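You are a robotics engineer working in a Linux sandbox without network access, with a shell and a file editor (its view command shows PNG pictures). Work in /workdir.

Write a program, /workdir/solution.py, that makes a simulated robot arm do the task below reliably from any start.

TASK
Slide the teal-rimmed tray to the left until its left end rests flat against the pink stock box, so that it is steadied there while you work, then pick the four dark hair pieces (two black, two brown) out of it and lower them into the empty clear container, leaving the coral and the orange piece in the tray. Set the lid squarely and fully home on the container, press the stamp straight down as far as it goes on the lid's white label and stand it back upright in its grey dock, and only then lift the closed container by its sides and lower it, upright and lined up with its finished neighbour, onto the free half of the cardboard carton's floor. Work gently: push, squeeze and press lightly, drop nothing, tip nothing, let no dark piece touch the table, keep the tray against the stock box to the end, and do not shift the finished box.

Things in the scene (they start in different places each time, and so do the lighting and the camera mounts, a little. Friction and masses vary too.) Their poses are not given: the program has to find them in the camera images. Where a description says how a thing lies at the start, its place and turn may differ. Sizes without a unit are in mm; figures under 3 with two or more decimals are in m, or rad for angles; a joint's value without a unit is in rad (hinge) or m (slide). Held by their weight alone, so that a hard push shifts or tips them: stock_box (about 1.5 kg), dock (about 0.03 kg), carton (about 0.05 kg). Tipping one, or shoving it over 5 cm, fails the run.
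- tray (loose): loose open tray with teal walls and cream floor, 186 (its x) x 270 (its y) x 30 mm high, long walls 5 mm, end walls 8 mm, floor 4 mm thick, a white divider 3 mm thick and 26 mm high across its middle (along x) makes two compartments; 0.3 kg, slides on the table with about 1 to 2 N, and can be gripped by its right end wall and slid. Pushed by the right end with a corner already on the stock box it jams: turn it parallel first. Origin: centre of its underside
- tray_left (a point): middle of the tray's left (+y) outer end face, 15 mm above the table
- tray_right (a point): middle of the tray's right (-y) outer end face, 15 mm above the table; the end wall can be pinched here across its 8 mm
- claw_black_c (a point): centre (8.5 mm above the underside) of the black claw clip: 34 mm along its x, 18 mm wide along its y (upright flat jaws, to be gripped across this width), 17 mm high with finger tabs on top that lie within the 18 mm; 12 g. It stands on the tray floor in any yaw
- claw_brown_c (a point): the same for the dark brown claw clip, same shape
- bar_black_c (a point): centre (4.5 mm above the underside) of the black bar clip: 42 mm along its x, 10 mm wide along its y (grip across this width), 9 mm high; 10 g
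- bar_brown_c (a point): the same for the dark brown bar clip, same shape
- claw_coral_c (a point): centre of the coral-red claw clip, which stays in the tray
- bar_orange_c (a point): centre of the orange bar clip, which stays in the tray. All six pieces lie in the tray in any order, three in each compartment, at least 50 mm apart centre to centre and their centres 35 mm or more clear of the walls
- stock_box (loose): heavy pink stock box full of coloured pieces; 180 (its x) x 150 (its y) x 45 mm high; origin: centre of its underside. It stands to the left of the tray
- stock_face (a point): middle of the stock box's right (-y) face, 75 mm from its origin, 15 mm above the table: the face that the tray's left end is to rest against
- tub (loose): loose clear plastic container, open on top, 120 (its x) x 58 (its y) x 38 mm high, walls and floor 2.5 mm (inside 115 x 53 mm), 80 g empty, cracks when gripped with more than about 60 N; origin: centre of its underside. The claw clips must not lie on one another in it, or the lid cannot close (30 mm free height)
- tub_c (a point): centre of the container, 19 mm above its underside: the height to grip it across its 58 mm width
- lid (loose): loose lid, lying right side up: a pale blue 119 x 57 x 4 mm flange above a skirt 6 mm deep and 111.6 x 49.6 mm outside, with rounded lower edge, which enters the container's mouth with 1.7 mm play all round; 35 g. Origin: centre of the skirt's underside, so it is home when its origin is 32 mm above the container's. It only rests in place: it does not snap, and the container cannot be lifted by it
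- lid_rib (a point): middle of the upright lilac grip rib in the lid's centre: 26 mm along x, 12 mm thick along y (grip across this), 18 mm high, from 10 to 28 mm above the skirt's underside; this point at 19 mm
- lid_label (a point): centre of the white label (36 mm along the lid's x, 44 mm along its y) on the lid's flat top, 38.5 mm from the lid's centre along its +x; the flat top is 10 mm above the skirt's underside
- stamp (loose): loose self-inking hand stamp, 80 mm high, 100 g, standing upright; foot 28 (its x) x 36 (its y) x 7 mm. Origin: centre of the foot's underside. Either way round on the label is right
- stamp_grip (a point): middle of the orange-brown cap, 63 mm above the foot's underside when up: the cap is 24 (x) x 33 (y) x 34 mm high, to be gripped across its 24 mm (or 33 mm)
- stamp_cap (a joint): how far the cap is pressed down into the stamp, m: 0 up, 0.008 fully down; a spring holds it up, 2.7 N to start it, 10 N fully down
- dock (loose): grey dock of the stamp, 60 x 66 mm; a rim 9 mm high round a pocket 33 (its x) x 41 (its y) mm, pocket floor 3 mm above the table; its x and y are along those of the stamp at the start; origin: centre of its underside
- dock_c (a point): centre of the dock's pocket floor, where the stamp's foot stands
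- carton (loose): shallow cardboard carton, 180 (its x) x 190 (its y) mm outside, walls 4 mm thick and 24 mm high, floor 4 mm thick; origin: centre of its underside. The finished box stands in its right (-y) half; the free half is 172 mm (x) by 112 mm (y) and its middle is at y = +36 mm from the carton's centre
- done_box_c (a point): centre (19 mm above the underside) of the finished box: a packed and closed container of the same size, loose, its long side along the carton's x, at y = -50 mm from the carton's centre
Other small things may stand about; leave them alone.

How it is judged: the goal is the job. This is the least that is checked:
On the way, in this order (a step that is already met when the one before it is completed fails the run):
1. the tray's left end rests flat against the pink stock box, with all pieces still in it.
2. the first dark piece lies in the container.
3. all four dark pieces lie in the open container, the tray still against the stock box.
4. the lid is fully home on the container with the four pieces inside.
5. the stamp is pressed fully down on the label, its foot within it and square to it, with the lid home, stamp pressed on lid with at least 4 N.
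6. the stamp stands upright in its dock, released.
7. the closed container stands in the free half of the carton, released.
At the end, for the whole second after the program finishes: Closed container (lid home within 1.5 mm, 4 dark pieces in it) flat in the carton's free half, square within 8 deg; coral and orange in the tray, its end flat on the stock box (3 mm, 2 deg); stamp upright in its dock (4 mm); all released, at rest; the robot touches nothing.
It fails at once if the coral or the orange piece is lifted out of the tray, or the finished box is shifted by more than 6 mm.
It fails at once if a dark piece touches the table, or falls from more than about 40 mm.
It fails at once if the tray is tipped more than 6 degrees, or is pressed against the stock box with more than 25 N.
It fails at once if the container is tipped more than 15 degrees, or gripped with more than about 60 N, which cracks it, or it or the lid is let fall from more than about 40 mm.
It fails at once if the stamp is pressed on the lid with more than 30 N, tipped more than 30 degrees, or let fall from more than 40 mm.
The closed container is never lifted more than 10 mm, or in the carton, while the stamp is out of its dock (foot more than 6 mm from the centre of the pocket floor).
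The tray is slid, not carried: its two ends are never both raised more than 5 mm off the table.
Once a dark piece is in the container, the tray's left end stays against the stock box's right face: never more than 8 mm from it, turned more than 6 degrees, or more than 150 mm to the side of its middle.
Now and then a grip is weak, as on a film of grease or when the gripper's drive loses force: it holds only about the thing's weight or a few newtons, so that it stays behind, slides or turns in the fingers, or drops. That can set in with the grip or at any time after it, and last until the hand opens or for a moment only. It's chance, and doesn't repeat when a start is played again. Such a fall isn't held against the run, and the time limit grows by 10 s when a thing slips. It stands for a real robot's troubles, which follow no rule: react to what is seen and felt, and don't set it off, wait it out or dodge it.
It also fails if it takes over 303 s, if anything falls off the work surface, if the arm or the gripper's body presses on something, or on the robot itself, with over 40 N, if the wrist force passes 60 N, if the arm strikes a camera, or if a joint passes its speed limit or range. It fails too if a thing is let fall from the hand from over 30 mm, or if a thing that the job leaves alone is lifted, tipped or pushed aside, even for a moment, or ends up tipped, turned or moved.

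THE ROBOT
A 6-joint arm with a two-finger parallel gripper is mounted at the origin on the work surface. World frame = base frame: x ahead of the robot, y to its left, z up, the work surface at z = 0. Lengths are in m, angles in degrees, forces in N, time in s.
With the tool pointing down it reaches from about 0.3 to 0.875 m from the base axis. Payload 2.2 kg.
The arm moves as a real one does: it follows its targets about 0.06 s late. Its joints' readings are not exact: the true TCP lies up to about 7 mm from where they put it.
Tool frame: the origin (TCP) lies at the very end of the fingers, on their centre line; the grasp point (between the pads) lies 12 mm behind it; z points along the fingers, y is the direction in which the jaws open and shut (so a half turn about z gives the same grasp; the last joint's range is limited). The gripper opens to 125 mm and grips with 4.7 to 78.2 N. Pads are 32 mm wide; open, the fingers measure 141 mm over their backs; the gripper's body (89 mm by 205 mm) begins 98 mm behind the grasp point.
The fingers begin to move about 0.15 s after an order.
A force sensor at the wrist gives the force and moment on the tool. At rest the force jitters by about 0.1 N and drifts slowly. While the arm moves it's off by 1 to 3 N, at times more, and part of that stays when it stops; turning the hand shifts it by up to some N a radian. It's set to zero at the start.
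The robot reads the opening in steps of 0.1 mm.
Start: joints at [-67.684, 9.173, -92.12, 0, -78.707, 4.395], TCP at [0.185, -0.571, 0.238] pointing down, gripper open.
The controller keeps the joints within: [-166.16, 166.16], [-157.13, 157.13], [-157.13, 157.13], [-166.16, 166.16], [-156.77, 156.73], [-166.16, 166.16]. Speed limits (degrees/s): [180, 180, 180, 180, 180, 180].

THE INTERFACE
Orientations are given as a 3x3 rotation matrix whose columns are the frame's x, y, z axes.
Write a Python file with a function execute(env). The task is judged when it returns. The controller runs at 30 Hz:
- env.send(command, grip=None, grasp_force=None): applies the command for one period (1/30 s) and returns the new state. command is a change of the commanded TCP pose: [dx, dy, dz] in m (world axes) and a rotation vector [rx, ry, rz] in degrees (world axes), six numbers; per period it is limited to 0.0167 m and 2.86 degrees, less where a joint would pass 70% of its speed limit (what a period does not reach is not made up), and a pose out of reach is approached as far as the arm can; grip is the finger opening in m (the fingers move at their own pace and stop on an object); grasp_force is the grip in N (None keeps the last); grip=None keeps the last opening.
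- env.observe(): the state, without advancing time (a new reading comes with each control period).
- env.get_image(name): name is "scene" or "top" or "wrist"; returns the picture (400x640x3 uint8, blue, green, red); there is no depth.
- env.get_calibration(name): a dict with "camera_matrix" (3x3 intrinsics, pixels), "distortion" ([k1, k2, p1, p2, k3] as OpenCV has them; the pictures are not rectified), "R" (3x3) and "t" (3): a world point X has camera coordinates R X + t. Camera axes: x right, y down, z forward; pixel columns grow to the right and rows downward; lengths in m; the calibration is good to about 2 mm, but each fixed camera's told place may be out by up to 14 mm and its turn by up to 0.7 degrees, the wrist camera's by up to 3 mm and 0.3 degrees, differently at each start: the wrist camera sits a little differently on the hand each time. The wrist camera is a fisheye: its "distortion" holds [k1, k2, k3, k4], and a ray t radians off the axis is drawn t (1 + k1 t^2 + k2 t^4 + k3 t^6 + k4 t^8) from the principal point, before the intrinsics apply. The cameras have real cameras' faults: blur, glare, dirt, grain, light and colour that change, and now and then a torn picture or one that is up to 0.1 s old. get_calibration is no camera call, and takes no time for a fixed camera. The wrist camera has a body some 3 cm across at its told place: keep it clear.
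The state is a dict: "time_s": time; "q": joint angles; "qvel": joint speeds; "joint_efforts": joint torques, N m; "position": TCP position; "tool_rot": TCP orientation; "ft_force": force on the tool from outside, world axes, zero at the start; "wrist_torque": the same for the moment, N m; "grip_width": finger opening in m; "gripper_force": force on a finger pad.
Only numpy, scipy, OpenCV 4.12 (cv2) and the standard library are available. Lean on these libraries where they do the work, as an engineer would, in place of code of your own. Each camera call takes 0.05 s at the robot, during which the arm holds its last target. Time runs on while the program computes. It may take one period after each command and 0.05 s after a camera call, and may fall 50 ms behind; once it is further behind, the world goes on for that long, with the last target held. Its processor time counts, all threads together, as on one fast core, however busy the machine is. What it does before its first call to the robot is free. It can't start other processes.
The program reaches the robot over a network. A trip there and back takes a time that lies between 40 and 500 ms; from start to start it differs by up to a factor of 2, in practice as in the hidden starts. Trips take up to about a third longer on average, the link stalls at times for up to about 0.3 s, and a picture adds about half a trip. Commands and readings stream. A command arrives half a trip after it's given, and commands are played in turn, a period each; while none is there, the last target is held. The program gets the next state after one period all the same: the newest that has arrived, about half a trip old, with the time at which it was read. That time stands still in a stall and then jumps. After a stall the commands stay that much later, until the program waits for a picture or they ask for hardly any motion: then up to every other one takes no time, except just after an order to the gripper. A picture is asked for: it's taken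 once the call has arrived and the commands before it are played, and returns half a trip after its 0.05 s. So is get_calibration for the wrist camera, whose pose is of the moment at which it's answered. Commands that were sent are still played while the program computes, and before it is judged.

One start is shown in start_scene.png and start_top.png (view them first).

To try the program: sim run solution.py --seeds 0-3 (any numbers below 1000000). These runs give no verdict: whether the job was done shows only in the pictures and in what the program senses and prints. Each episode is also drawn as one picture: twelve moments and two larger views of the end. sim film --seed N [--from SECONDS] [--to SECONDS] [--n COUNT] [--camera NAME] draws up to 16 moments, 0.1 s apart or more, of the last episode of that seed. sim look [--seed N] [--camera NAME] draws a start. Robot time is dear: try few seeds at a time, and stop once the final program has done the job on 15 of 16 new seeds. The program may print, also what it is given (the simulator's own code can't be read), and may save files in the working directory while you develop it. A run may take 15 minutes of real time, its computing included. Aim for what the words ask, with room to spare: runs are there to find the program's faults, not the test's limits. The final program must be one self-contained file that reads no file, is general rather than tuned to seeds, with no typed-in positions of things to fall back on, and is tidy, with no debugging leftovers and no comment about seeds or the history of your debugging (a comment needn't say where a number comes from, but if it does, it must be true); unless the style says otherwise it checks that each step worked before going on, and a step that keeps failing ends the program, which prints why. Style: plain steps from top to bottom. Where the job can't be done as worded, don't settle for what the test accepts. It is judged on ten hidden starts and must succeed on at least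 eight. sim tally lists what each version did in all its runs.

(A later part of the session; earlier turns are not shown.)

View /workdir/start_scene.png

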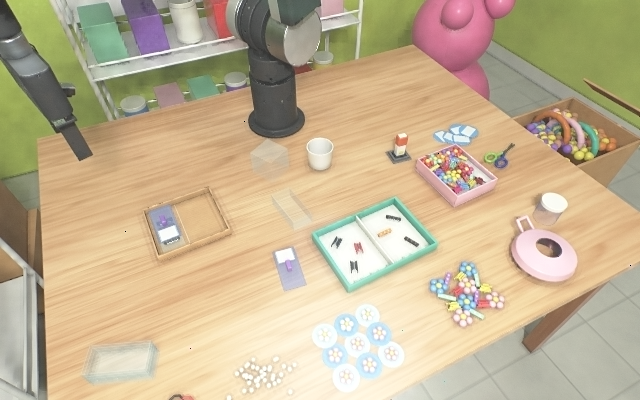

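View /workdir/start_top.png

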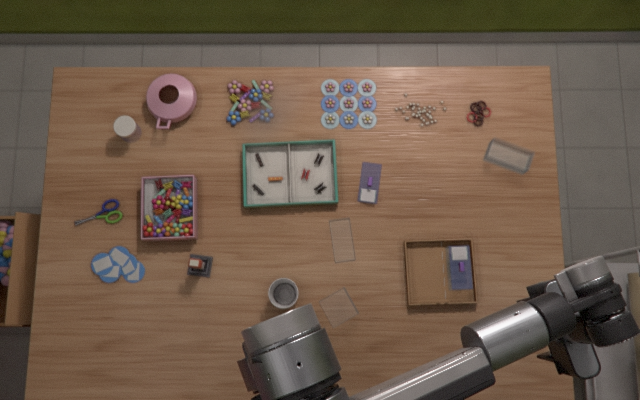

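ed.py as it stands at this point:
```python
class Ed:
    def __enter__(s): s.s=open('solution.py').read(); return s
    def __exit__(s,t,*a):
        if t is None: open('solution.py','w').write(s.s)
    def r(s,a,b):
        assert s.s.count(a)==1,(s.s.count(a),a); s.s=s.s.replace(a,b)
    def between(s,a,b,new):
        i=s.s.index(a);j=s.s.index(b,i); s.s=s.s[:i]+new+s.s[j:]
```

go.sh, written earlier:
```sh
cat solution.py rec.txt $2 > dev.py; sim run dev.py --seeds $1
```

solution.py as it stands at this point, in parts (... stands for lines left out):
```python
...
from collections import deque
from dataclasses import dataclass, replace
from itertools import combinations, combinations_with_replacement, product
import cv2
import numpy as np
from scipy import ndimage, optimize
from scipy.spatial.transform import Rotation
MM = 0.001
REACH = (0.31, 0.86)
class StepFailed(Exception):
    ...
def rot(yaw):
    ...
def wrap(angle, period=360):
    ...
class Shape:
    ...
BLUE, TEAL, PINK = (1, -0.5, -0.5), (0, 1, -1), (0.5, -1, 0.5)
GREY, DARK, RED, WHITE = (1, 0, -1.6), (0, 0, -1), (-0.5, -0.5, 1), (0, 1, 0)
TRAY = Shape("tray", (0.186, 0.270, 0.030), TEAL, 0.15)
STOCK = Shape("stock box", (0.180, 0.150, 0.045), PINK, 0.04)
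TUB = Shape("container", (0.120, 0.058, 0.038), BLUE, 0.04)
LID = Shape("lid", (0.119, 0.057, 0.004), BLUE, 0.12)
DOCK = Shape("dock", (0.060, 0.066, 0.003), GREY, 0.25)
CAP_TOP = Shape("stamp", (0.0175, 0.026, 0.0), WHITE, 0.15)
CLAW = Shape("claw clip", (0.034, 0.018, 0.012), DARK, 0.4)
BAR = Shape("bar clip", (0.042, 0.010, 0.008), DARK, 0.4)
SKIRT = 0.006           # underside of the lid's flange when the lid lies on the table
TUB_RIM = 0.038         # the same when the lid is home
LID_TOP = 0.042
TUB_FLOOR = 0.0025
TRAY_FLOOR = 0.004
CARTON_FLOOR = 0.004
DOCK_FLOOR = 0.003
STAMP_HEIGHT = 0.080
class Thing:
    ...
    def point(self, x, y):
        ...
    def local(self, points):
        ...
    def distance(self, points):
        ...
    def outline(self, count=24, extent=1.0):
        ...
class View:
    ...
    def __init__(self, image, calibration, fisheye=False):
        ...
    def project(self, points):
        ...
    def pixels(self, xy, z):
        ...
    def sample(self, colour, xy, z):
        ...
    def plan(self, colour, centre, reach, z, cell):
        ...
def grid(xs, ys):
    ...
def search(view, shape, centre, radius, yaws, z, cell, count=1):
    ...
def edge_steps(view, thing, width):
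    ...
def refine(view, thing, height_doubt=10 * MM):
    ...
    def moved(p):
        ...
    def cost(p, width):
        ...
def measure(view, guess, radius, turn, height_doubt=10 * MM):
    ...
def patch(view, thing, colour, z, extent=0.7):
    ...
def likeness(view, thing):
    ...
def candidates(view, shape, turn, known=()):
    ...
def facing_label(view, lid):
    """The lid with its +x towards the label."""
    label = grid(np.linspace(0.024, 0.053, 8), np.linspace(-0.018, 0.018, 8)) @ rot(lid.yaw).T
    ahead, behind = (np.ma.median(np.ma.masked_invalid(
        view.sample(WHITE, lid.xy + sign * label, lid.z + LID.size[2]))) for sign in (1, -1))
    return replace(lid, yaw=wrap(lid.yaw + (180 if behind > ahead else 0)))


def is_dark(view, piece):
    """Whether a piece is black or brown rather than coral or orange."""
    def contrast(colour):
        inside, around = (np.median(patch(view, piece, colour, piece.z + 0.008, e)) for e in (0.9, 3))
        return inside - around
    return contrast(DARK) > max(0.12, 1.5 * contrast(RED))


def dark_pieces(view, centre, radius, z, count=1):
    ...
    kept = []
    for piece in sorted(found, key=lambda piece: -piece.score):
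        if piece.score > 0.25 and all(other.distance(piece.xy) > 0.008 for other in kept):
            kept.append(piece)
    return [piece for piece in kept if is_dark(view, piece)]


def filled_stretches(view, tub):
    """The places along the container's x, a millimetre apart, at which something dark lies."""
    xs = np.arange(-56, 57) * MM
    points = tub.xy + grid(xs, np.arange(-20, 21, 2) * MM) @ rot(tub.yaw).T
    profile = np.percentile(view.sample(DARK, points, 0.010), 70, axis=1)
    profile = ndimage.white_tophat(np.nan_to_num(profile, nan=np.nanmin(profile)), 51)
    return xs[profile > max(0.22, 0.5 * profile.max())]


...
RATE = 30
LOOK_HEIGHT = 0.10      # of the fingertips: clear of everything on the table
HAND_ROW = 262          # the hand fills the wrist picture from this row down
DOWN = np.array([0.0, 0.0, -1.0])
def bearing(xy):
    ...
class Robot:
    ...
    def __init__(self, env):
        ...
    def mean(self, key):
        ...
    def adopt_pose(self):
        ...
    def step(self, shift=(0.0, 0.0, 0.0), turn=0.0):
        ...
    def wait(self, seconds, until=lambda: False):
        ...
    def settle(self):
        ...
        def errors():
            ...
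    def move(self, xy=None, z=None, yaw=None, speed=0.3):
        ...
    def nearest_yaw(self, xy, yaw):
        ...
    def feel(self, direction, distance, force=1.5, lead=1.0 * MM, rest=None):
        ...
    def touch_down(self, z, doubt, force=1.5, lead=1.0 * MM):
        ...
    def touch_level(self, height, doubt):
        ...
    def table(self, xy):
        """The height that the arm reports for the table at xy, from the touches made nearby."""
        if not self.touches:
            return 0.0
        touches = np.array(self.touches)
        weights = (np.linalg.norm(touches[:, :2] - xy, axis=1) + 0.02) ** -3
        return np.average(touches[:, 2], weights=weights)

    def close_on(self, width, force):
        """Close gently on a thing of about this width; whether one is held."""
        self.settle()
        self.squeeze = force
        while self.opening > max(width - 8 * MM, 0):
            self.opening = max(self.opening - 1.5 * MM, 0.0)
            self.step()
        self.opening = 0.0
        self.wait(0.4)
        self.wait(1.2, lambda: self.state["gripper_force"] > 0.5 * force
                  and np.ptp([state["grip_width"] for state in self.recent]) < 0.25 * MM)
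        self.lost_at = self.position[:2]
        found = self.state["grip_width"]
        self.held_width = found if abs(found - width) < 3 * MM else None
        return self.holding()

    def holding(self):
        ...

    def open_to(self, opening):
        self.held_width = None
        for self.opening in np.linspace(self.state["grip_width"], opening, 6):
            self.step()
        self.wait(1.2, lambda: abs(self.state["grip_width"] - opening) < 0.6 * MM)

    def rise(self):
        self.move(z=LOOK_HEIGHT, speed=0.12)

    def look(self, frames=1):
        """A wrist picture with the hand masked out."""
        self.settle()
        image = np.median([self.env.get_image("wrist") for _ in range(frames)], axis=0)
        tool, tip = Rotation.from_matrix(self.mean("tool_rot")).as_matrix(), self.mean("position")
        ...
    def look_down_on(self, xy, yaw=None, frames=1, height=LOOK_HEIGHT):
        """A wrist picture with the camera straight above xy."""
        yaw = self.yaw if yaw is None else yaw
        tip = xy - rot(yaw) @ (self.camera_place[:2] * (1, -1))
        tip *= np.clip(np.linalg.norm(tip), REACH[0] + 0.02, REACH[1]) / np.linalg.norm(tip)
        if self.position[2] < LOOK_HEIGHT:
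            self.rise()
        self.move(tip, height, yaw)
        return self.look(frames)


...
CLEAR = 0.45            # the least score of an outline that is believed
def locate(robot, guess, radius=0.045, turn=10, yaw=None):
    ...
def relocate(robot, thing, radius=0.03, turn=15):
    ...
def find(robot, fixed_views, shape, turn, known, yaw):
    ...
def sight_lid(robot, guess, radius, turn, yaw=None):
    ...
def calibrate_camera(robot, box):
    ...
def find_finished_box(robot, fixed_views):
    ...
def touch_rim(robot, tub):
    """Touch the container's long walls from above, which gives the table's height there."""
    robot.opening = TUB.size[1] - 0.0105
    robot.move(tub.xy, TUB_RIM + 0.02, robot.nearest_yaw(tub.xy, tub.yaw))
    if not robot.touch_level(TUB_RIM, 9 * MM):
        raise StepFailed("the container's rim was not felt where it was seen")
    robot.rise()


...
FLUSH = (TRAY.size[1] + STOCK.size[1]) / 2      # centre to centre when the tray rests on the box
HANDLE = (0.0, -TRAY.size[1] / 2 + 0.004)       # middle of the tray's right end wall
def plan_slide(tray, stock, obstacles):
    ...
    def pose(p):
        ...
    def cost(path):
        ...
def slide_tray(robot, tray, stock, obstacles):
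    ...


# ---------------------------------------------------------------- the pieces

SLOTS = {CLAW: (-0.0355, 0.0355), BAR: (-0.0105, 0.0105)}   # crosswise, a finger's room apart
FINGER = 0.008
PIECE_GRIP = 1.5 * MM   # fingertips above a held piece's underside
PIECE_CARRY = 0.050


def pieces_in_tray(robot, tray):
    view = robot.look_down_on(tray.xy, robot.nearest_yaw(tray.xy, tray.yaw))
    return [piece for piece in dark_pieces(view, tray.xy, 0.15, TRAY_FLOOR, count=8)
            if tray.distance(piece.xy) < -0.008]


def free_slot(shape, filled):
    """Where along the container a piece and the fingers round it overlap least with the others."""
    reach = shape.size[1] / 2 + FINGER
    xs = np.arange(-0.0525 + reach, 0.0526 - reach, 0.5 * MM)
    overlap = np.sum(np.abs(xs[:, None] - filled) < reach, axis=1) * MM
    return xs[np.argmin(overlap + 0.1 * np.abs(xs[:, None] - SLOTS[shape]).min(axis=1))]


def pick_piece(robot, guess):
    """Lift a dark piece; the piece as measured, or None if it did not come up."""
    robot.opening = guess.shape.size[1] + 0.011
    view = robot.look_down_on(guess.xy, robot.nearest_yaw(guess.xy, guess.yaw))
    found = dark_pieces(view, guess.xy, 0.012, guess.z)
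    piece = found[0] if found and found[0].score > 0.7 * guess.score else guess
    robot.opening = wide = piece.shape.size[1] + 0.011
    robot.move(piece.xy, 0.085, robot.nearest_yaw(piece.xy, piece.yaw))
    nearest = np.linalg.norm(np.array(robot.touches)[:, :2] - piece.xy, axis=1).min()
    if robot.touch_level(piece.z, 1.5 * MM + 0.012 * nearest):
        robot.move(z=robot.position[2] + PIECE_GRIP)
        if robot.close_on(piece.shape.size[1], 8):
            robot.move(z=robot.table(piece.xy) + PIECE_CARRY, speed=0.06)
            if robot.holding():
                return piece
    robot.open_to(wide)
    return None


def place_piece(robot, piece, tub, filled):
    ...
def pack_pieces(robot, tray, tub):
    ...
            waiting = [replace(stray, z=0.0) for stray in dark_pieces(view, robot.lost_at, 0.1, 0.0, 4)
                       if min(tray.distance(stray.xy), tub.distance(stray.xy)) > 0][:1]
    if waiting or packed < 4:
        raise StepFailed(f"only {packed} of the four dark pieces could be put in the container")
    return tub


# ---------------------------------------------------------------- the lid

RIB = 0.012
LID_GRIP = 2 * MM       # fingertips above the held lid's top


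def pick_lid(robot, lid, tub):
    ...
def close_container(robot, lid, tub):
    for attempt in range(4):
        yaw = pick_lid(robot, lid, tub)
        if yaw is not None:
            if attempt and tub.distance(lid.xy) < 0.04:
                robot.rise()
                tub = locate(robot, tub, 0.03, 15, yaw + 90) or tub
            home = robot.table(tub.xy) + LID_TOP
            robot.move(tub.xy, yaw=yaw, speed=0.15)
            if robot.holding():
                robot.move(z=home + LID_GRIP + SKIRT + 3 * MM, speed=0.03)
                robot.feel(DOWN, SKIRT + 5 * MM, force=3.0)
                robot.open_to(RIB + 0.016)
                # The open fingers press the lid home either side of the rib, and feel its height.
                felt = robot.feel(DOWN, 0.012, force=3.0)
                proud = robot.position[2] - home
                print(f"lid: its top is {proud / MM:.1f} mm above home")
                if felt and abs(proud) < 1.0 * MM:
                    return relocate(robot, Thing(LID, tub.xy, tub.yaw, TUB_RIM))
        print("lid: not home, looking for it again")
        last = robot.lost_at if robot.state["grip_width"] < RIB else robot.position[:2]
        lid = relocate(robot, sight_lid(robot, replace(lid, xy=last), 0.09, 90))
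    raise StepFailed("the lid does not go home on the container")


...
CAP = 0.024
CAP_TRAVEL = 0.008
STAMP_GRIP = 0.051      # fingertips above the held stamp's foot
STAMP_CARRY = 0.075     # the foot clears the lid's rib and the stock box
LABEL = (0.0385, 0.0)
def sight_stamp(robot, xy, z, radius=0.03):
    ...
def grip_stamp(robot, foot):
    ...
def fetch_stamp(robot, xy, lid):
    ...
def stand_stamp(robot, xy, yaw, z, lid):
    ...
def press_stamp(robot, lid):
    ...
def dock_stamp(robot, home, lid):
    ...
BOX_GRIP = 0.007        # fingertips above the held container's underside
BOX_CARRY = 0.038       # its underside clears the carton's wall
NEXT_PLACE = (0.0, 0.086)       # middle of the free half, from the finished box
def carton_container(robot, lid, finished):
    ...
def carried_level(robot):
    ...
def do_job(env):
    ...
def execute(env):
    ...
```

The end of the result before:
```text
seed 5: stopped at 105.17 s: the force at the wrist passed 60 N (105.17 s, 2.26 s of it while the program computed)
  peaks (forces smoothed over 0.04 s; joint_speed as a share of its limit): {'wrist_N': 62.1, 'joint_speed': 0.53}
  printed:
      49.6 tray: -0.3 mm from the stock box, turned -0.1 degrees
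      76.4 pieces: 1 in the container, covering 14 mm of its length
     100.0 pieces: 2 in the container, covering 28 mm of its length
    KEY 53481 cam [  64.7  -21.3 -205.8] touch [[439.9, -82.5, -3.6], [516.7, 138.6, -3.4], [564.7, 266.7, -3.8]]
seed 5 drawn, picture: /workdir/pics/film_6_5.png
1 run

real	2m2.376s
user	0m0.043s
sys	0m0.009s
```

```bash
cd /workdir; python3 show.py v 53481 49 180; python3 show.py l 53481 52 76 8;  python3 show.py l 53481 101 106 4
```

View /workdir/m.png

```text
49.6 tray [518.2 179.5] yaw -1.6 z -4.8 sc 0.98
50.9 bar clip [467.1  99.6] yaw -56.6 z 4.0 sc 0.85
50.9 bar clip [524.1 215.2] yaw 21.6 z 4.0 sc 0.80
53.7 claw clip [516.7 138.6] yaw 71.0 z 4.0 sc 0.62
53.7 bar clip [522.8 128.3] yaw 78.1 z 4.0 sc 0.27
74.5 container [437.8 -82.6] yaw -7.5 z -0.6 sc 0.98
74.9 container [438.3 -82.4] yaw -7.4 z -0.6 sc 0.98
76.4 container [438.3 -81.7] yaw -7.3 z -0.2 sc 0.98
79.8 claw clip [564.7 266.7] yaw -27.3 z 4.0 sc 0.67
79.8 bar clip [558.2 262.3] yaw -17.7 z 4.0 sc 0.30
100.0 container [438.5 -82.5] yaw -7.5 z -0.5 sc 0.98
103.0 bar clip [453.  313.8] yaw -3.1 z 4.0 sc 0.48
103.0 claw clip [454.2 306.6] yaw -2.5 z 4.0 sc 0.34
[(7, 'calibrate_camera'), (13, 'find'), (17, 'find'), (21, 'touch_rim'), (28, 'find'), (32, 'find'), (35, 'find'), (39, 'slide_tray'), (50, 'pack_pieces'), (51, 'pick_piece'), (62, 'place_piece'), (76, 'pick_piece'), (88, 'place_piece'), (100, 'pick_piece')]
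52.02 [460.6 149.  100. ] 7.3 [452.9 159.9 100. ] [-0.5 -0.4 -0.7] w 29.0/19.0 f 0.0
52.29 [478.6 123.5 100. ] 27.9 [458.4 153.1 100.5] [-0.9  0.3 -1.1] w 29.0/28.9 f 0.0
52.58 [497.3  96.9 100. ] 49.5 [477.2 126.5 100.3] [-0.8 -1.1 -1.3] w 29.0/29.0 f 0.0
52.84 [512.8  75.  100. ] 67.3 [495.1 101.5 100.1] [-1.1  0.2 -0. ] w 29.0/29.0 f 0.0
53.09 [516.   70.5 100. ] 70.9 [511.7  78.9  99.9] [-0.5 -1.3  0.2] w 29.0/29.0 f 0.0
53.38 [516.   70.5 100. ] 70.9 [516.4  71.4  99.9] [-0.3 -0.8 -0.2] w 29.0/29.0 f 0.0
53.62 [516.   70.5 100. ] 70.9 [516.   71.1  99.9] [-0.3 -0.6 -0.2] w 29.0/29.0 f 0.0
54.53 [516.1  79.8  98. ] 70.9 [516.1  70.6 100.1] [-0.3 -0.6 -0.2] w 29.0/29.0 f 0.0
54.81 [516.5 119.7  89.2] 71.0 [515.5  77.4  98.8] [-0.9 -1.9  0.1] w 29.0/29.0 f 0.0
55.07 [516.7 138.6  84.9] 71.0 [516.  115.8  90. ] [ 0.3  4.2 -0.7] w 29.0/29.0 f 0.0
55.33 [516.7 138.6  73. ] 71.0 [516.7 136.9  85.4] [ 0.1  0.1 -1. ] w 29.0/29.0 f 0.0
55.59 [516.7 138.6  44.9] 71.0 [518.9 140.2  82.6] [ 0.4 -0.9  1.1] w 29.0/29.0 f 0.0
55.87 [516.7 138.6  16.7] 71.0 [516.6 138.5  54.2] [-0.5 -0.9 -0.4] w 29.0/29.0 f 0.0
56.13 [516.7 138.6   4.8] 71.0 [516.9 138.5  25.7] [-0.2 -0.7 -0.3] w 29.0/29.0 f 0.0
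56.41 [516.7 138.6   4.7] 71.0 [516.1 138.2   5. ] [-0.5 -0.9 -1.1] w 29.0/29.0 f 0.0
56.67 [516.7 138.6   4.6] 71.0 [516.7 138.5   4.6] [-0.6 -0.8 -0.4] w 29.0/29.0 f 0.0
56.93 [516.7 138.6   3.7] 71.0 [516.9 138.6   4.7] [-0.1 -0.7 -0.3] w 29.0/29.0 f 0.0
57.21 [516.7 138.6   3.7] 71.0 [517.3 138.7   4.6] [-0.2 -0.6 -0.3] w 29.0/29.0 f 0.0
57.48 [516.7 138.6   3.1] 71.0 [516.8 138.5   3.9] [-0.3 -0.8 -0.4] w 29.0/29.0 f 0.0
57.73 [516.7 138.6   2.4] 71.0 [516.8 138.5   3.3] [-0.4 -0.7 -0.2] w 29.0/29.0 f 0.0
58.01 [516.7 138.6   1.8] 71.0 [516.9 138.5   2.6] [-0.2 -0.7 -0.3] w 29.0/29.0 f 0.0
58.26 [516.7 138.6   1. ] 71.0 [516.7 138.5   1.9] [-0.5 -0.7 -0.3] w 29.0/29.0 f 0.0
58.53 [516.7 138.6   0.3] 71.0 [516.8 138.5   1.2] [-0.3 -0.7 -0.4] w 29.0/29.0 f 0.0
58.81 [516.7 138.6  -0.3] 71.0 [516.8 138.6   0.5] [-0.5 -0.6  2.6] w 29.0/29.0 f 1.5
59.07 [516.7 138.6   1.5] 71.0 [516.9 138.6   0.5] [-1.7 -0.9  5.9] w 29.0/29.0 f 3.1
59.34 [516.7 138.6   2.1] 71.0 [516.9 138.6   0.5] [-1.2 -1.   2.8] w 29.0/29.0 f 1.6
59.61 [516.7 138.6   2.1] 71.0 [516.7 138.5   1.6] [-0.3 -0.6 -0.1] w 29.0/29.0 f 0.0
59.87 [516.7 138.6   2.1] 71.0 [516.4 138.4   1.8] [-0.4 -0.6 -0.3] w 21.5/29.0 f 0.0
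60.12 [516.7 138.6   2.1] 71.0 [516.4 138.4   1.9] [-0.4 -0.6 -0.2] w 9.5/28.3 f 0.0
60.40 [516.7 138.6   2.1] 71.0 [516.3 138.4   1.9] [-0.4 -0.6 -0.2] w 0.0/17.9 f 8.0
60.67 [516.7 138.6   2.6] 71.0 [516.3 138.4   1.9] [-0.4 -0.6 -0.3] w 0.0/17.9 f 8.0
60.94 [516.7 138.6  21.3] 71.0 [516.3 138.4   2. ] [-0.5 -0.8 -0.4] w 0.0/17.9 f 8.0
61.21 [516.7 138.6  43.8] 71.0 [516.1 138.3  14.2] [-0.9 -1.  -0.6] w 0.0/17.9 f 8.0
61.46 [516.7 138.6  46.6] 71.0 [517.  138.7  38. ] [-1.  -0.3 -0.8] w 0.0/17.9 f 8.0
61.74 [516.7 138.6  46.6] 71.0 [516.7 138.6  47.1] [-1.1 -0.8 -1. ] w 0.0/17.9 f 8.0
62.01 [516.7 138.6  46.6] 71.0 [517.  138.6  47. ] [-0.2 -0.6 -0.3] w 0.0/17.9 f 8.0
62.26 [512.1 129.7  46.6] 71.5 [516.8 138.6  46.8] [-0.4 -0.7 -0.6] w 0.0/17.9 f 8.0
62.54 [483.2  73.7  46.5] 74.5 [513.6 132.8  46.7] [ 0.4  1.2 -0.6] w 0.0/17.9 f 8.0
62.77 [447.3   4.2  46.5] 78.3 [489.8  87.3  46.9] [ 0.   0.3 -0.4] w 0.0/17.9 f 8.0
63.03 [414.3 -59.6  46.4] 81.8 [455.   19.4  47.5] [ 0.6 -0.3 -0.4] w 0.0/17.9 f 8.0
63.33 [404.7 -78.1  46.4] 82.8 [417.5 -55.6  47.7] [-0.5 -1.8 -0.7] w 0.0/17.9 f 8.0
63.61 [404.7 -78.1  40.5] 82.8 [405.5 -79.   47.4] [-0.2 -1.2 -0.7] w 0.0/17.9 f 8.0
63.87 [404.7 -78.1  38.4] 82.8 [404.6 -78.4  41.6] [-0.6 -0.1 -0.7] w 0.0/17.9 f 8.0
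64.10 [404.7 -78.1  38.4] 82.8 [404.4 -78.3  38.3] [-0.2 -0.8 -0.1] w 0.0/17.9 f 8.0
64.41 [404.7 -78.1  38.1] 82.8 [404.3 -78.1  38.1] [-0.4 -0.7 -0.6] w 0.0/17.9 f 8.0
64.67 [404.7 -78.1  36.3] 82.8 [404.6 -78.1  38.2] [-0.4 -0.8 -0.2] w 0.0/17.9 f 8.0
64.94 [404.7 -78.1  35.5] 82.8 [404.9 -78.   36.7] [-0.5 -0.6 -0.6] w 0.0/17.9 f 8.0
65.21 [404.7 -78.1  34.5] 82.8 [405.  -78.1  36.1] [-0.2 -0.8 -0.1] w 0.0/17.9 f 8.0
65.47 [404.7 -78.1  32.8] 82.8 [404.6 -78.   34.7] [-0.2 -0.8 -0. ] w 0.0/17.9 f 8.0
65.72 [404.7 -78.1  31.7] 82.8 [404.7 -78.   32.9] [-0.3 -1.  -0.5] w 0.0/17.9 f 8.0
66.01 [404.7 -78.1  21.2] 82.8 [405.  -78.1  31.9] [-0.5 -1.  -0.2] w 0.0/17.9 f 8.0
66.28 [404.7 -78.1  19.4] 82.8 [404.4 -78.   21.7] [-0.1 -0.6 -1. ] w 0.0/17.9 f 8.0
66.53 [404.7 -78.1  19.4] 82.8 [404.3 -78.   18.8] [-0.2 -0.9 -0.4] w 0.0/17.9 f 8.0
66.81 [404.7 -78.1  19.4] 82.8 [404.4 -78.   19.1] [-0.3 -0.9 -0.4] w 0.0/17.9 f 8.0
67.08 [404.7 -78.1  17.8] 82.8 [404.5 -78.   19.3] [-0.3 -0.7 -0.6] w 0.0/17.9 f 8.0
67.33 [404.7 -78.1  17.3] 82.8 [405.3 -78.1  18.7] [-0.  -0.8 -0.4] w 0.0/17.9 f 8.0
67.61 [404.7 -78.1  16.3] 82.8 [405.1 -78.1  17.9] [-0.4 -0.5 -0.3] w 0.0/17.9 f 8.0
67.88 [404.7 -78.1  15. ] 82.8 [405.1 -78.1  16.6] [-0.5 -0.7 -0.3] w 0.0/17.9 f 8.0
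68.12 [404.7 -78.1  13.7] 82.8 [404.7 -78.   15.1] [-0.3 -0.8 -0.6] w 0.0/17.9 f 8.0
68.41 [404.7 -78.1  12.6] 82.8 [404.9 -78.1  13.9] [-0.2 -0.6 -0.2] w 0.0/17.9 f 8.0
68.67 [404.7 -78.1  11.5] 82.8 [404.9 -78.1  12.9] [-0.4 -0.7 -0.3] w 0.0/17.9 f 8.0
68.91 [404.7 -78.1   9.9] 82.8 [404.5 -78.1  11.5] [-0.4 -0.7 -0.2] w 0.0/17.9 f 8.0
69.17 [404.7 -78.1   8.7] 82.8 [404.5 -78.1  10.3] [-0.4 -0.7 -0.7] w 0.0/17.9 f 8.0
69.47 [404.7 -78.1   8. ] 82.8 [405.2 -78.2   9.4] [-0.1 -0.8 -0.4] w 0.0/17.9 f 8.0
69.74 [404.7 -78.1   6.6] 82.8 [404.7 -78.1   8.1] [-0.2 -0.7 -0.4] w 0.0/17.9 f 8.0
70.01 [404.7 -78.1   5. ] 82.8 [404.4 -78.1   6.4] [-0.6 -0.7 -0.6] w 0.0/17.9 f 8.0
70.28 [404.7 -78.1   4. ] 82.8 [404.9 -78.1   5.3] [-0.  -0.7  0.1] w 0.0/17.9 f 8.0
70.53 [404.7 -78.1   2.9] 82.8 [404.9 -78.1   4.3] [-0.2 -0.6 -0.3] w 0.0/17.9 f 8.0
70.80 [404.7 -78.1   2.4] 82.8 [404.6 -78.1   2.9] [-0.2 -0.5 -0.6] w 0.0/17.9 f 8.0
71.08 [404.7 -78.1   1.8] 82.8 [404.9 -78.2   2.5] [-0.4 -0.8 -0.5] w 0.0/17.9 f 8.0
71.33 [404.7 -78.1   0.7] 82.8 [404.9 -78.1   2.1] [-0.3 -0.6 -0.6] w 0.0/17.9 f 8.0
71.60 [404.7 -78.1  -0.4] 82.8 [404.7 -78.1   0.9] [-0.3 -0.7  0.4] w 0.0/17.9 f 8.0
71.87 [404.7 -78.1   0.3] 82.8 [405.3 -78.3   0.8] [-2.  -0.2 10.2] w 20.0/17.9 f 8.0
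72.14 [404.7 -78.1   0.3] 82.8 [405.3 -78.3   0.8] [-2.2 -0.2 10.1] w 21.4/17.9 f 8.0
72.38 [404.7 -78.1   1.2] 82.8 [404.6 -78.1  -0.2] [-0.  -0.7 -0.3] w 21.4/21.2 f 0.0
72.67 [404.7 -78.1  37.7] 82.8 [404.2 -78.1  -0. ] [ 0.2 -0.7 -0.8] w 21.4/21.4 f 0.0
72.93 [404.7 -78.1  86.6] 82.8 [402.2 -77.9  30.1] [ 0.1 -1.4 -0.2] w 21.4/21.4 f 0.0
73.19 [405.3 -78.9 100. ] 82.8 [403.2 -77.9  79.3] [-0.2 -1.3  0.2] w 21.4/21.4 f 0.0
73.47 [ 425.6 -108.9  100. ] 82.8 [404.  -78.   99.9] [-1.  -0.2 -0.7] w 21.4/21.4 f 0.0
73.72 [ 449.9 -144.9  100. ] 82.8 [ 420.8 -102.5   99.6] [ 0.2 -0.2  0.3] w 21.4/21.4 f 0.0
74.01 [ 452.9 -149.5  100. ] 82.8 [ 447.4 -143.4   98.6] [ 0.3 -1.9 -0.5] w 21.4/21.4 f 0.0
74.28 [ 452.9 -149.5  100. ] 82.8 [ 452.5 -150.2   99.7] [-0.4 -1.4 -0.4] w 21.4/21.4 f 0.0
75.65 [ 452.9 -149.3  100. ] 82.8 [ 453.  -149.5  100.2] [-0.3 -0.6 -0.5] w 21.4/21.4 f 0.0
75.91 [ 452.6 -140.8  100. ] 82.8 [ 453.  -149.5  100.2] [-0.2 -1.1 -0.4] w 21.4/21.4 f 0.0
101.01 [470.8 -15.7 100. ] 106.2 [ 456.  -115.7  100.1] [-0.2 -2.8 -1.5] w 21.0/21.0 f 0.0
101.12 [478.7  37.8 100. ] 115.7 [460.9 -83.5 100.2] [-0.2 -2.8 -0.5] w 21.0/21.0 f 0.0
101.24 [486.6  91.3 100. ] 125.2 [467.2 -36.  100.2] [-0.1 -2.5 -0.8] w 21.0/21.0 f 0.0
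101.29 [494.5 144.8 100. ] 134.7 [469.4 -15.7  99.8] [ 0.4 -0.5 -1.2] w 21.0/21.0 f 0.0
101.53 [502.4 198.1 100. ] 144.1 [482.   70.9  99.8] [ 2.  11.4 -0.2] w 21.0/21.0 f 0.0
101.67 [509.6 246.8 100. ] 152.7 [481.8  76.6  99. ] [ -2.6 -10.4  -0.4] w 21.0/21.0 f 0.0
101.81 [514.8 281.8 100. ] 158.9 [492.3 133.  100. ] [ 0.7 -0.  -0.9] w 21.0/21.0 f 0.0
101.94 [517.5 299.9 100. ] 162.1 [499.8 187.5  99.3] [-0.2 -0.3 -1.8] w 21.0/21.0 f 0.0
102.04 [518.2 304.6 100. ] 163.0 [505.3 226.5  99. ] [ 0.3  0.2 -1.2] w 21.0/21.0 f 0.0
102.21 [518.2 304.7 100. ] 163.0 [512.6 277.1  98.3] [ 0.4  0.8 -0.3] w 21.0/21.0 f 0.0
102.34 [518.2 304.7 100. ] 163.0 [515.5 298.4  97.9] [ 0.2  1.6 -0.8] w 21.0/21.0 f 0.0
102.46 [518.2 304.7 100. ] 163.0 [517.  303.9  98.7] [ 0.4  0.2 -0.4] w 21.0/21.0 f 0.0
102.61 [518.2 304.7 100. ] 163.0 [517.3 304.1  99.2] [ 0.2 -0.2 -0.8] w 21.0/21.0 f 0.0
102.72 [518.2 304.7 100. ] 163.0 [517.4 304.1  99.3] [ 0.2 -0.4 -0.7] w 21.0/21.0 f 0.0
102.84 [518.2 304.7 100. ] 163.0 [517.7 304.4  99.7] [ 0.1 -0.6 -0.7] w 21.0/21.0 f 0.0
103.39 [518.  304.7 100. ] 163.0 [518.1 304.7 100.1] [-0.1 -0.5 -0.6] w 21.0/21.0 f 0.0
103.53 [509.3 305.9  98. ] 164.9 [518.1 304.6 100.1] [ 0.  -0.4 -0.7] w 21.0/21.0 f 0.0
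103.64 [490.4 308.6  93.6] 168.9 [518.2 304.6 100.1] [ 0.1 -0.4 -0.8] w 21.0/21.0 f 0.0
103.79 [471.  311.3  89.2] 173.1 [516.  304.7 100.6] [ 2.6 -0.3  0.4] w 21.0/21.0 f 0.0
103.92 [455.7 313.4  85.6] 176.4 [497.3 306.7  95.8] [-0.3  0.1 -1.1] w 21.0/21.0 f 0.0
104.03 [453.  313.8  84.9] 176.9 [479.8 309.5  92.2] [ 0.7 -0.8 -0.3] w 21.0/21.0 f 0.0
104.19 [453.  313.8  82.4] 176.9 [457.8 312.8  87.5] [-1.8 -0.5 -1.1] w 21.0/21.0 f 0.0
104.33 [453.  313.8  73.6] 176.9 [452.5 314.1  85.9] [-0.4 -0.3 -0.7] w 21.0/21.0 f 0.0
104.46 [453.  313.8  60.1] 176.9 [453.7 315.1  84.3] [-0.2 -0.2 -0.2] w 21.0/21.0 f 0.0
104.58 [453.  313.8  45.9] 176.9 [454.  315.1  76.5] [ 0.6  0.4 -0.3] w 21.0/21.0 f 0.0
104.68 [453.  313.8  31.7] 176.9 [453.1 314.2  68.3] [ 0.4 -0.4  0.1] w 21.0/21.0 f 0.0
104.86 [453.  313.8  17.8] 176.9 [452.4 313.7  48.6] [-0.  -0.  -0.8] w 21.0/21.0 f 0.0
104.96 [453.  313.8   7.4] 176.9 [452.6 313.8  38.1] [-0.  -0.4  0.1] w 21.0/21.0 f 0.0
```

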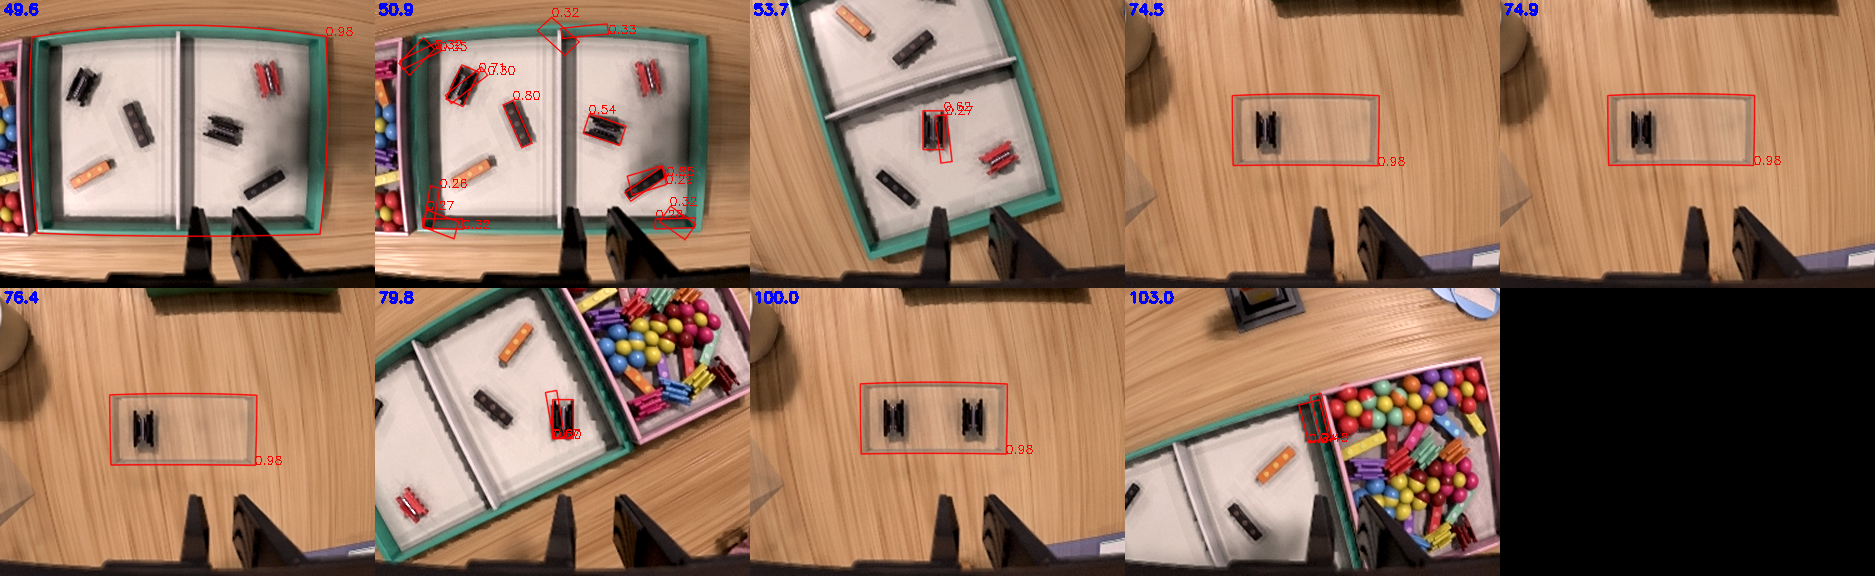

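```bash
cd /workdir; python3 - <<'E'
from ed import *
with Ed() as e:
    e.between("def is_dark(","def filled_stretches",'''def stands_out(view, piece, colour):
    """By how much a colour measure is higher on a piece than beside each of its four sides."""
    points, normals = piece.outline(count=10)
    beside = np.ma.masked_invalid(view.sample(colour, points + 7 * MM * normals, piece.z))
    return np.median(patch(view, piece, colour, piece.z + 0.008, 0.8)) - np.ma.median(beside, axis=1)


def dark_pieces(view, centre, radius, z, count=1):
    """The black or brown pieces within radius of centre, clearest first."""
    found = []
    for shape in (CLAW, BAR):
        for piece in search(view, shape, centre, radius, range(-90, 90, 6), z, 1.2 * MM, count):
            darker, redder = stands_out(view, piece, DARK), stands_out(view, piece, RED)
            if darker.min() > max(0.12, 0.35 * darker.max()) and darker.mean() > 1.5 * redder.mean():
                found.append(refine(view, piece, 0.0))
    kept = []
    for piece in sorted(found, key=lambda piece: -piece.score):
        if piece.score > 0.18 and all(other.distance(piece.xy) > 0.008 for other in kept):
            kept.append(piece)
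    return kept


''')
    e.between("def pieces_in_tray","def free_slot",'''def pieces_in_tray(robot, tray, attempt=0):
    """The dark pieces in the tray; each attempt looks from another place, past glare and dirt."""
    view = robot.look_down_on(tray.point(0, (0, 0.05, -0.05)[attempt % 3]),
                              robot.nearest_yaw(tray.xy, tray.yaw))
    return [piece for piece in dark_pieces(view, tray.xy, 0.15, TRAY_FLOOR, count=10)
            if tray.distance(piece.xy) < -0.009]


def finger_room(tray, xy, yaw, opening):
    """The least distance from the open fingers to the tray's walls and divider."""
    across = opening / 2 + np.linspace(0, FINGER, 4)
    points = xy + grid(np.linspace(-0.016, 0.016, 12), np.append(across, -across)) @ rot(yaw).T
    x, y = np.abs(tray.local(points)).T
    inside = np.minimum(np.minimum(0.088 - x, 0.127 - y), y - 0.0015)
    return max(inside.min(), tray.distance(points).min())


''')
    e.between("def pick_piece","# ---------------------------------------------------------------- the lid",'''def plan_grip(piece, tray):
    """The hand's place, yaw and opening: across the piece if there is room, else end to end."""
    for turn, width in ((0, piece.shape.size[1]), (90, piece.shape.size[0])):
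        yaw = piece.yaw + turn
        slides = (0, 3, -3) if turn == 0 else (0, 5, -5, 10, -10, 14, -14)
        for slide, play in product(slides, (0.012, 0.006)):
            xy = piece.xy + rot(yaw) @ (slide * MM, 0)
            if finger_room(tray, xy, yaw, width + play) > 2 * MM:
                return xy, yaw, width + play
    raise StepFailed("a dark piece lies where the fingers have no room to grip it")


def pick_piece(robot, guess, tray):
    """Lift a dark piece; its shape by the width felt, or None if it did not come up."""
    view = robot.look_down_on(guess.xy, robot.nearest_yaw(guess.xy, guess.yaw))
    found = dark_pieces(view, guess.xy, 0.012, guess.z)
    piece = found[0] if found and found[0].score > 0.7 * guess.score else guess
    xy, yaw, opening = plan_grip(piece, tray)
    robot.opening = opening
    robot.move(xy, 0.085, robot.nearest_yaw(xy, yaw))
    unknown = np.linalg.norm(np.array(robot.touches)[:, :2] - xy, axis=1).min()
    if unknown > (0.15 if piece.shape is CLAW else 0.06):
        robot.touch_level(piece.z, 1.2 * MM + 0.011 * unknown)
    robot.lift_to(robot.table(xy) + piece.z + PIECE_GRIP)
    if opening > CLAW.size[0]:
        # Gripped end to end, it is only drawn clear of the wall for the next attempt.
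        robot.close_on(piece.shape.size[0], 6)
        away = max((rot(yaw) @ (sign * 0.016, 0) for sign in (1, -1)),
                   key=lambda shift: finger_room(tray, xy + shift, yaw, opening))
        robot.move(xy + away, speed=0.03)
    elif robot.close_on((CLAW.size[1] + BAR.size[1]) / 2, 8, play=7 * MM):
        robot.lift_to(robot.table(xy) + PIECE_CARRY)
        if robot.holding():
            return min((CLAW, BAR), key=lambda shape: abs(shape.size[1] - robot.held_width))
    robot.open_to(opening)
    return None


def place_piece(robot, shape, tub, filled):
    """Lower the held piece to the container's floor and let go; whether it stayed in the hand."""
    x = free_slot(shape, filled)
    crowded = np.any(np.abs(filled - x) < shape.size[1] / 2 + FINGER)
    for _ in range(3):
        spot, table = tub.point(x, 0), robot.table(tub.xy)
        robot.move(spot, table + PIECE_CARRY, robot.nearest_yaw(spot, tub.yaw + 90), speed=0.2)
        if not robot.holding():
            return False
        if not robot.feel(DOWN, PIECE_CARRY - TUB_RIM, force=2.5, lead=3 * MM):
            robot.touch_down(table + TUB_FLOOR + PIECE_GRIP, (19 if crowded else 2.5) * MM)
            robot.open_to(robot.state["grip_width"] + 3 * MM)
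            return True
        tub = relocate(robot, tub)
    raise StepFailed("a piece keeps catching on the container's rim")


def pack_pieces(robot, tray, tub):
    waiting, left, filled = [], 4, np.empty(0)
    for attempt in range(10):
        waiting = waiting or pieces_in_tray(robot, tray, attempt)[:left]
        # The claw clips go in first, at the two ends, so that they cannot lie on anything.
        waiting.sort(key=lambda piece: piece.shape is CLAW)
        shape = pick_piece(robot, waiting.pop(), tray) if waiting else None
        if shape is None:
            print("pieces: none came up")
            waiting = []
            continue
        placed = place_piece(robot, shape, tub, filled)

        view = robot.look_down_on(tub.xy)
        seen = measure(view, tub, 0.012, 6)
        if seen.score > CLEAR and np.linalg.norm(seen.point(0.05, 0) - tub.point(0.05, 0)) > 2 * MM:
            tub = locate(robot, tub, 0.02) or tub
        before, filled = filled, filled_stretches(view, tub)
        if placed or len(filled) > len(before) + 5:
            left -= 1
            print(f"pieces: {4 - left} in the container, covering {len(filled)} mm of its length")
            if left == 0:
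                return tub
        else:
            print("pieces: one slipped out on the way")
            view = robot.look_down_on(robot.lost_at)
            waiting = [stray for stray in dark_pieces(view, robot.lost_at, 0.1, 0.0, count=4)
                       if min(tray.distance(stray.xy), tub.distance(stray.xy)) > 0][:1]
    raise StepFailed(f"only {4 - left} of the four dark pieces could be put in the container")


''')
    e.r("PIECE_CARRY = 0.050","PIECE_CARRY = 0.046")
    e.r("def close_on(self, width, force):","def close_on(self, width, force, play=3 * MM):")
    e.r("abs(found - width) < 3 * MM","abs(found - width) < play")
    e.r('''whether one is held."""
        self.settle()
''','''whether one is held."""
''')
    e.r('''    def rise(self):
        self.move(z=LOOK_HEIGHT, speed=0.12)
''','''    def lift_to(self, z):
        """Straight up or down, so softly that the arm does not sway into things beside it."""
        self.move(z=z, speed=max(np.sqrt(abs(z - self.position[2])) / 4.3, MM))
''')
    e.s=e.s.replace("self.rise()","self.lift_to(LOOK_HEIGHT)").replace("robot.rise()","robot.lift_to(LOOK_HEIGHT)")
    import re
    e.s=re.sub(r"robot\.move\(z=(.*?)(, speed=[\d.]+)?\)\n",r"robot.lift_to(\1)\n",e.s)
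E
time sh go.sh 5
```

```text
seed 5: ran (237.63 s, 2.72 s of it while the program computed)
  peaks (forces smoothed over 0.04 s; joint_speed as a share of its limit): {'wrist_N': 9.21, 'joint_speed': 0.57}
  printed:
      51.0 tray: -2.7 mm from the stock box, turned -0.1 degrees
      72.7 pieces: 1 in the container, covering 14 mm of its length
      93.3 pieces: 2 in the container, covering 28 mm of its length
     114.3 pieces: 3 in the container, covering 38 mm of its length
     135.5 pieces: 4 in the container, covering 44 mm of its length
     160.3 lid: its top is 0.8 mm above home
     194.9 stamp: the press did not reach the stop, gripping it anew
     214.1 stamp: the press did not reach the stop, gripping it anew
     233.4 stamp: the press did not reach the stop, gripping it anew
     236.0 Stopped: the stamp cannot be pressed fully down.
    KEY 53481 cam [  64.7  -21.3 -205.8] touch [[439.8, -82.5, -3.5], [517.2, 142.2, -3.5], [525.1, 219.2, -3.6], [467.1, 103.8, -3.3]]
seed 5 drawn, picture: /workdir/pics/film_7_5.png
1 run

real	3m23.152s
user	0m0.035s
sys	0m0.013s
```

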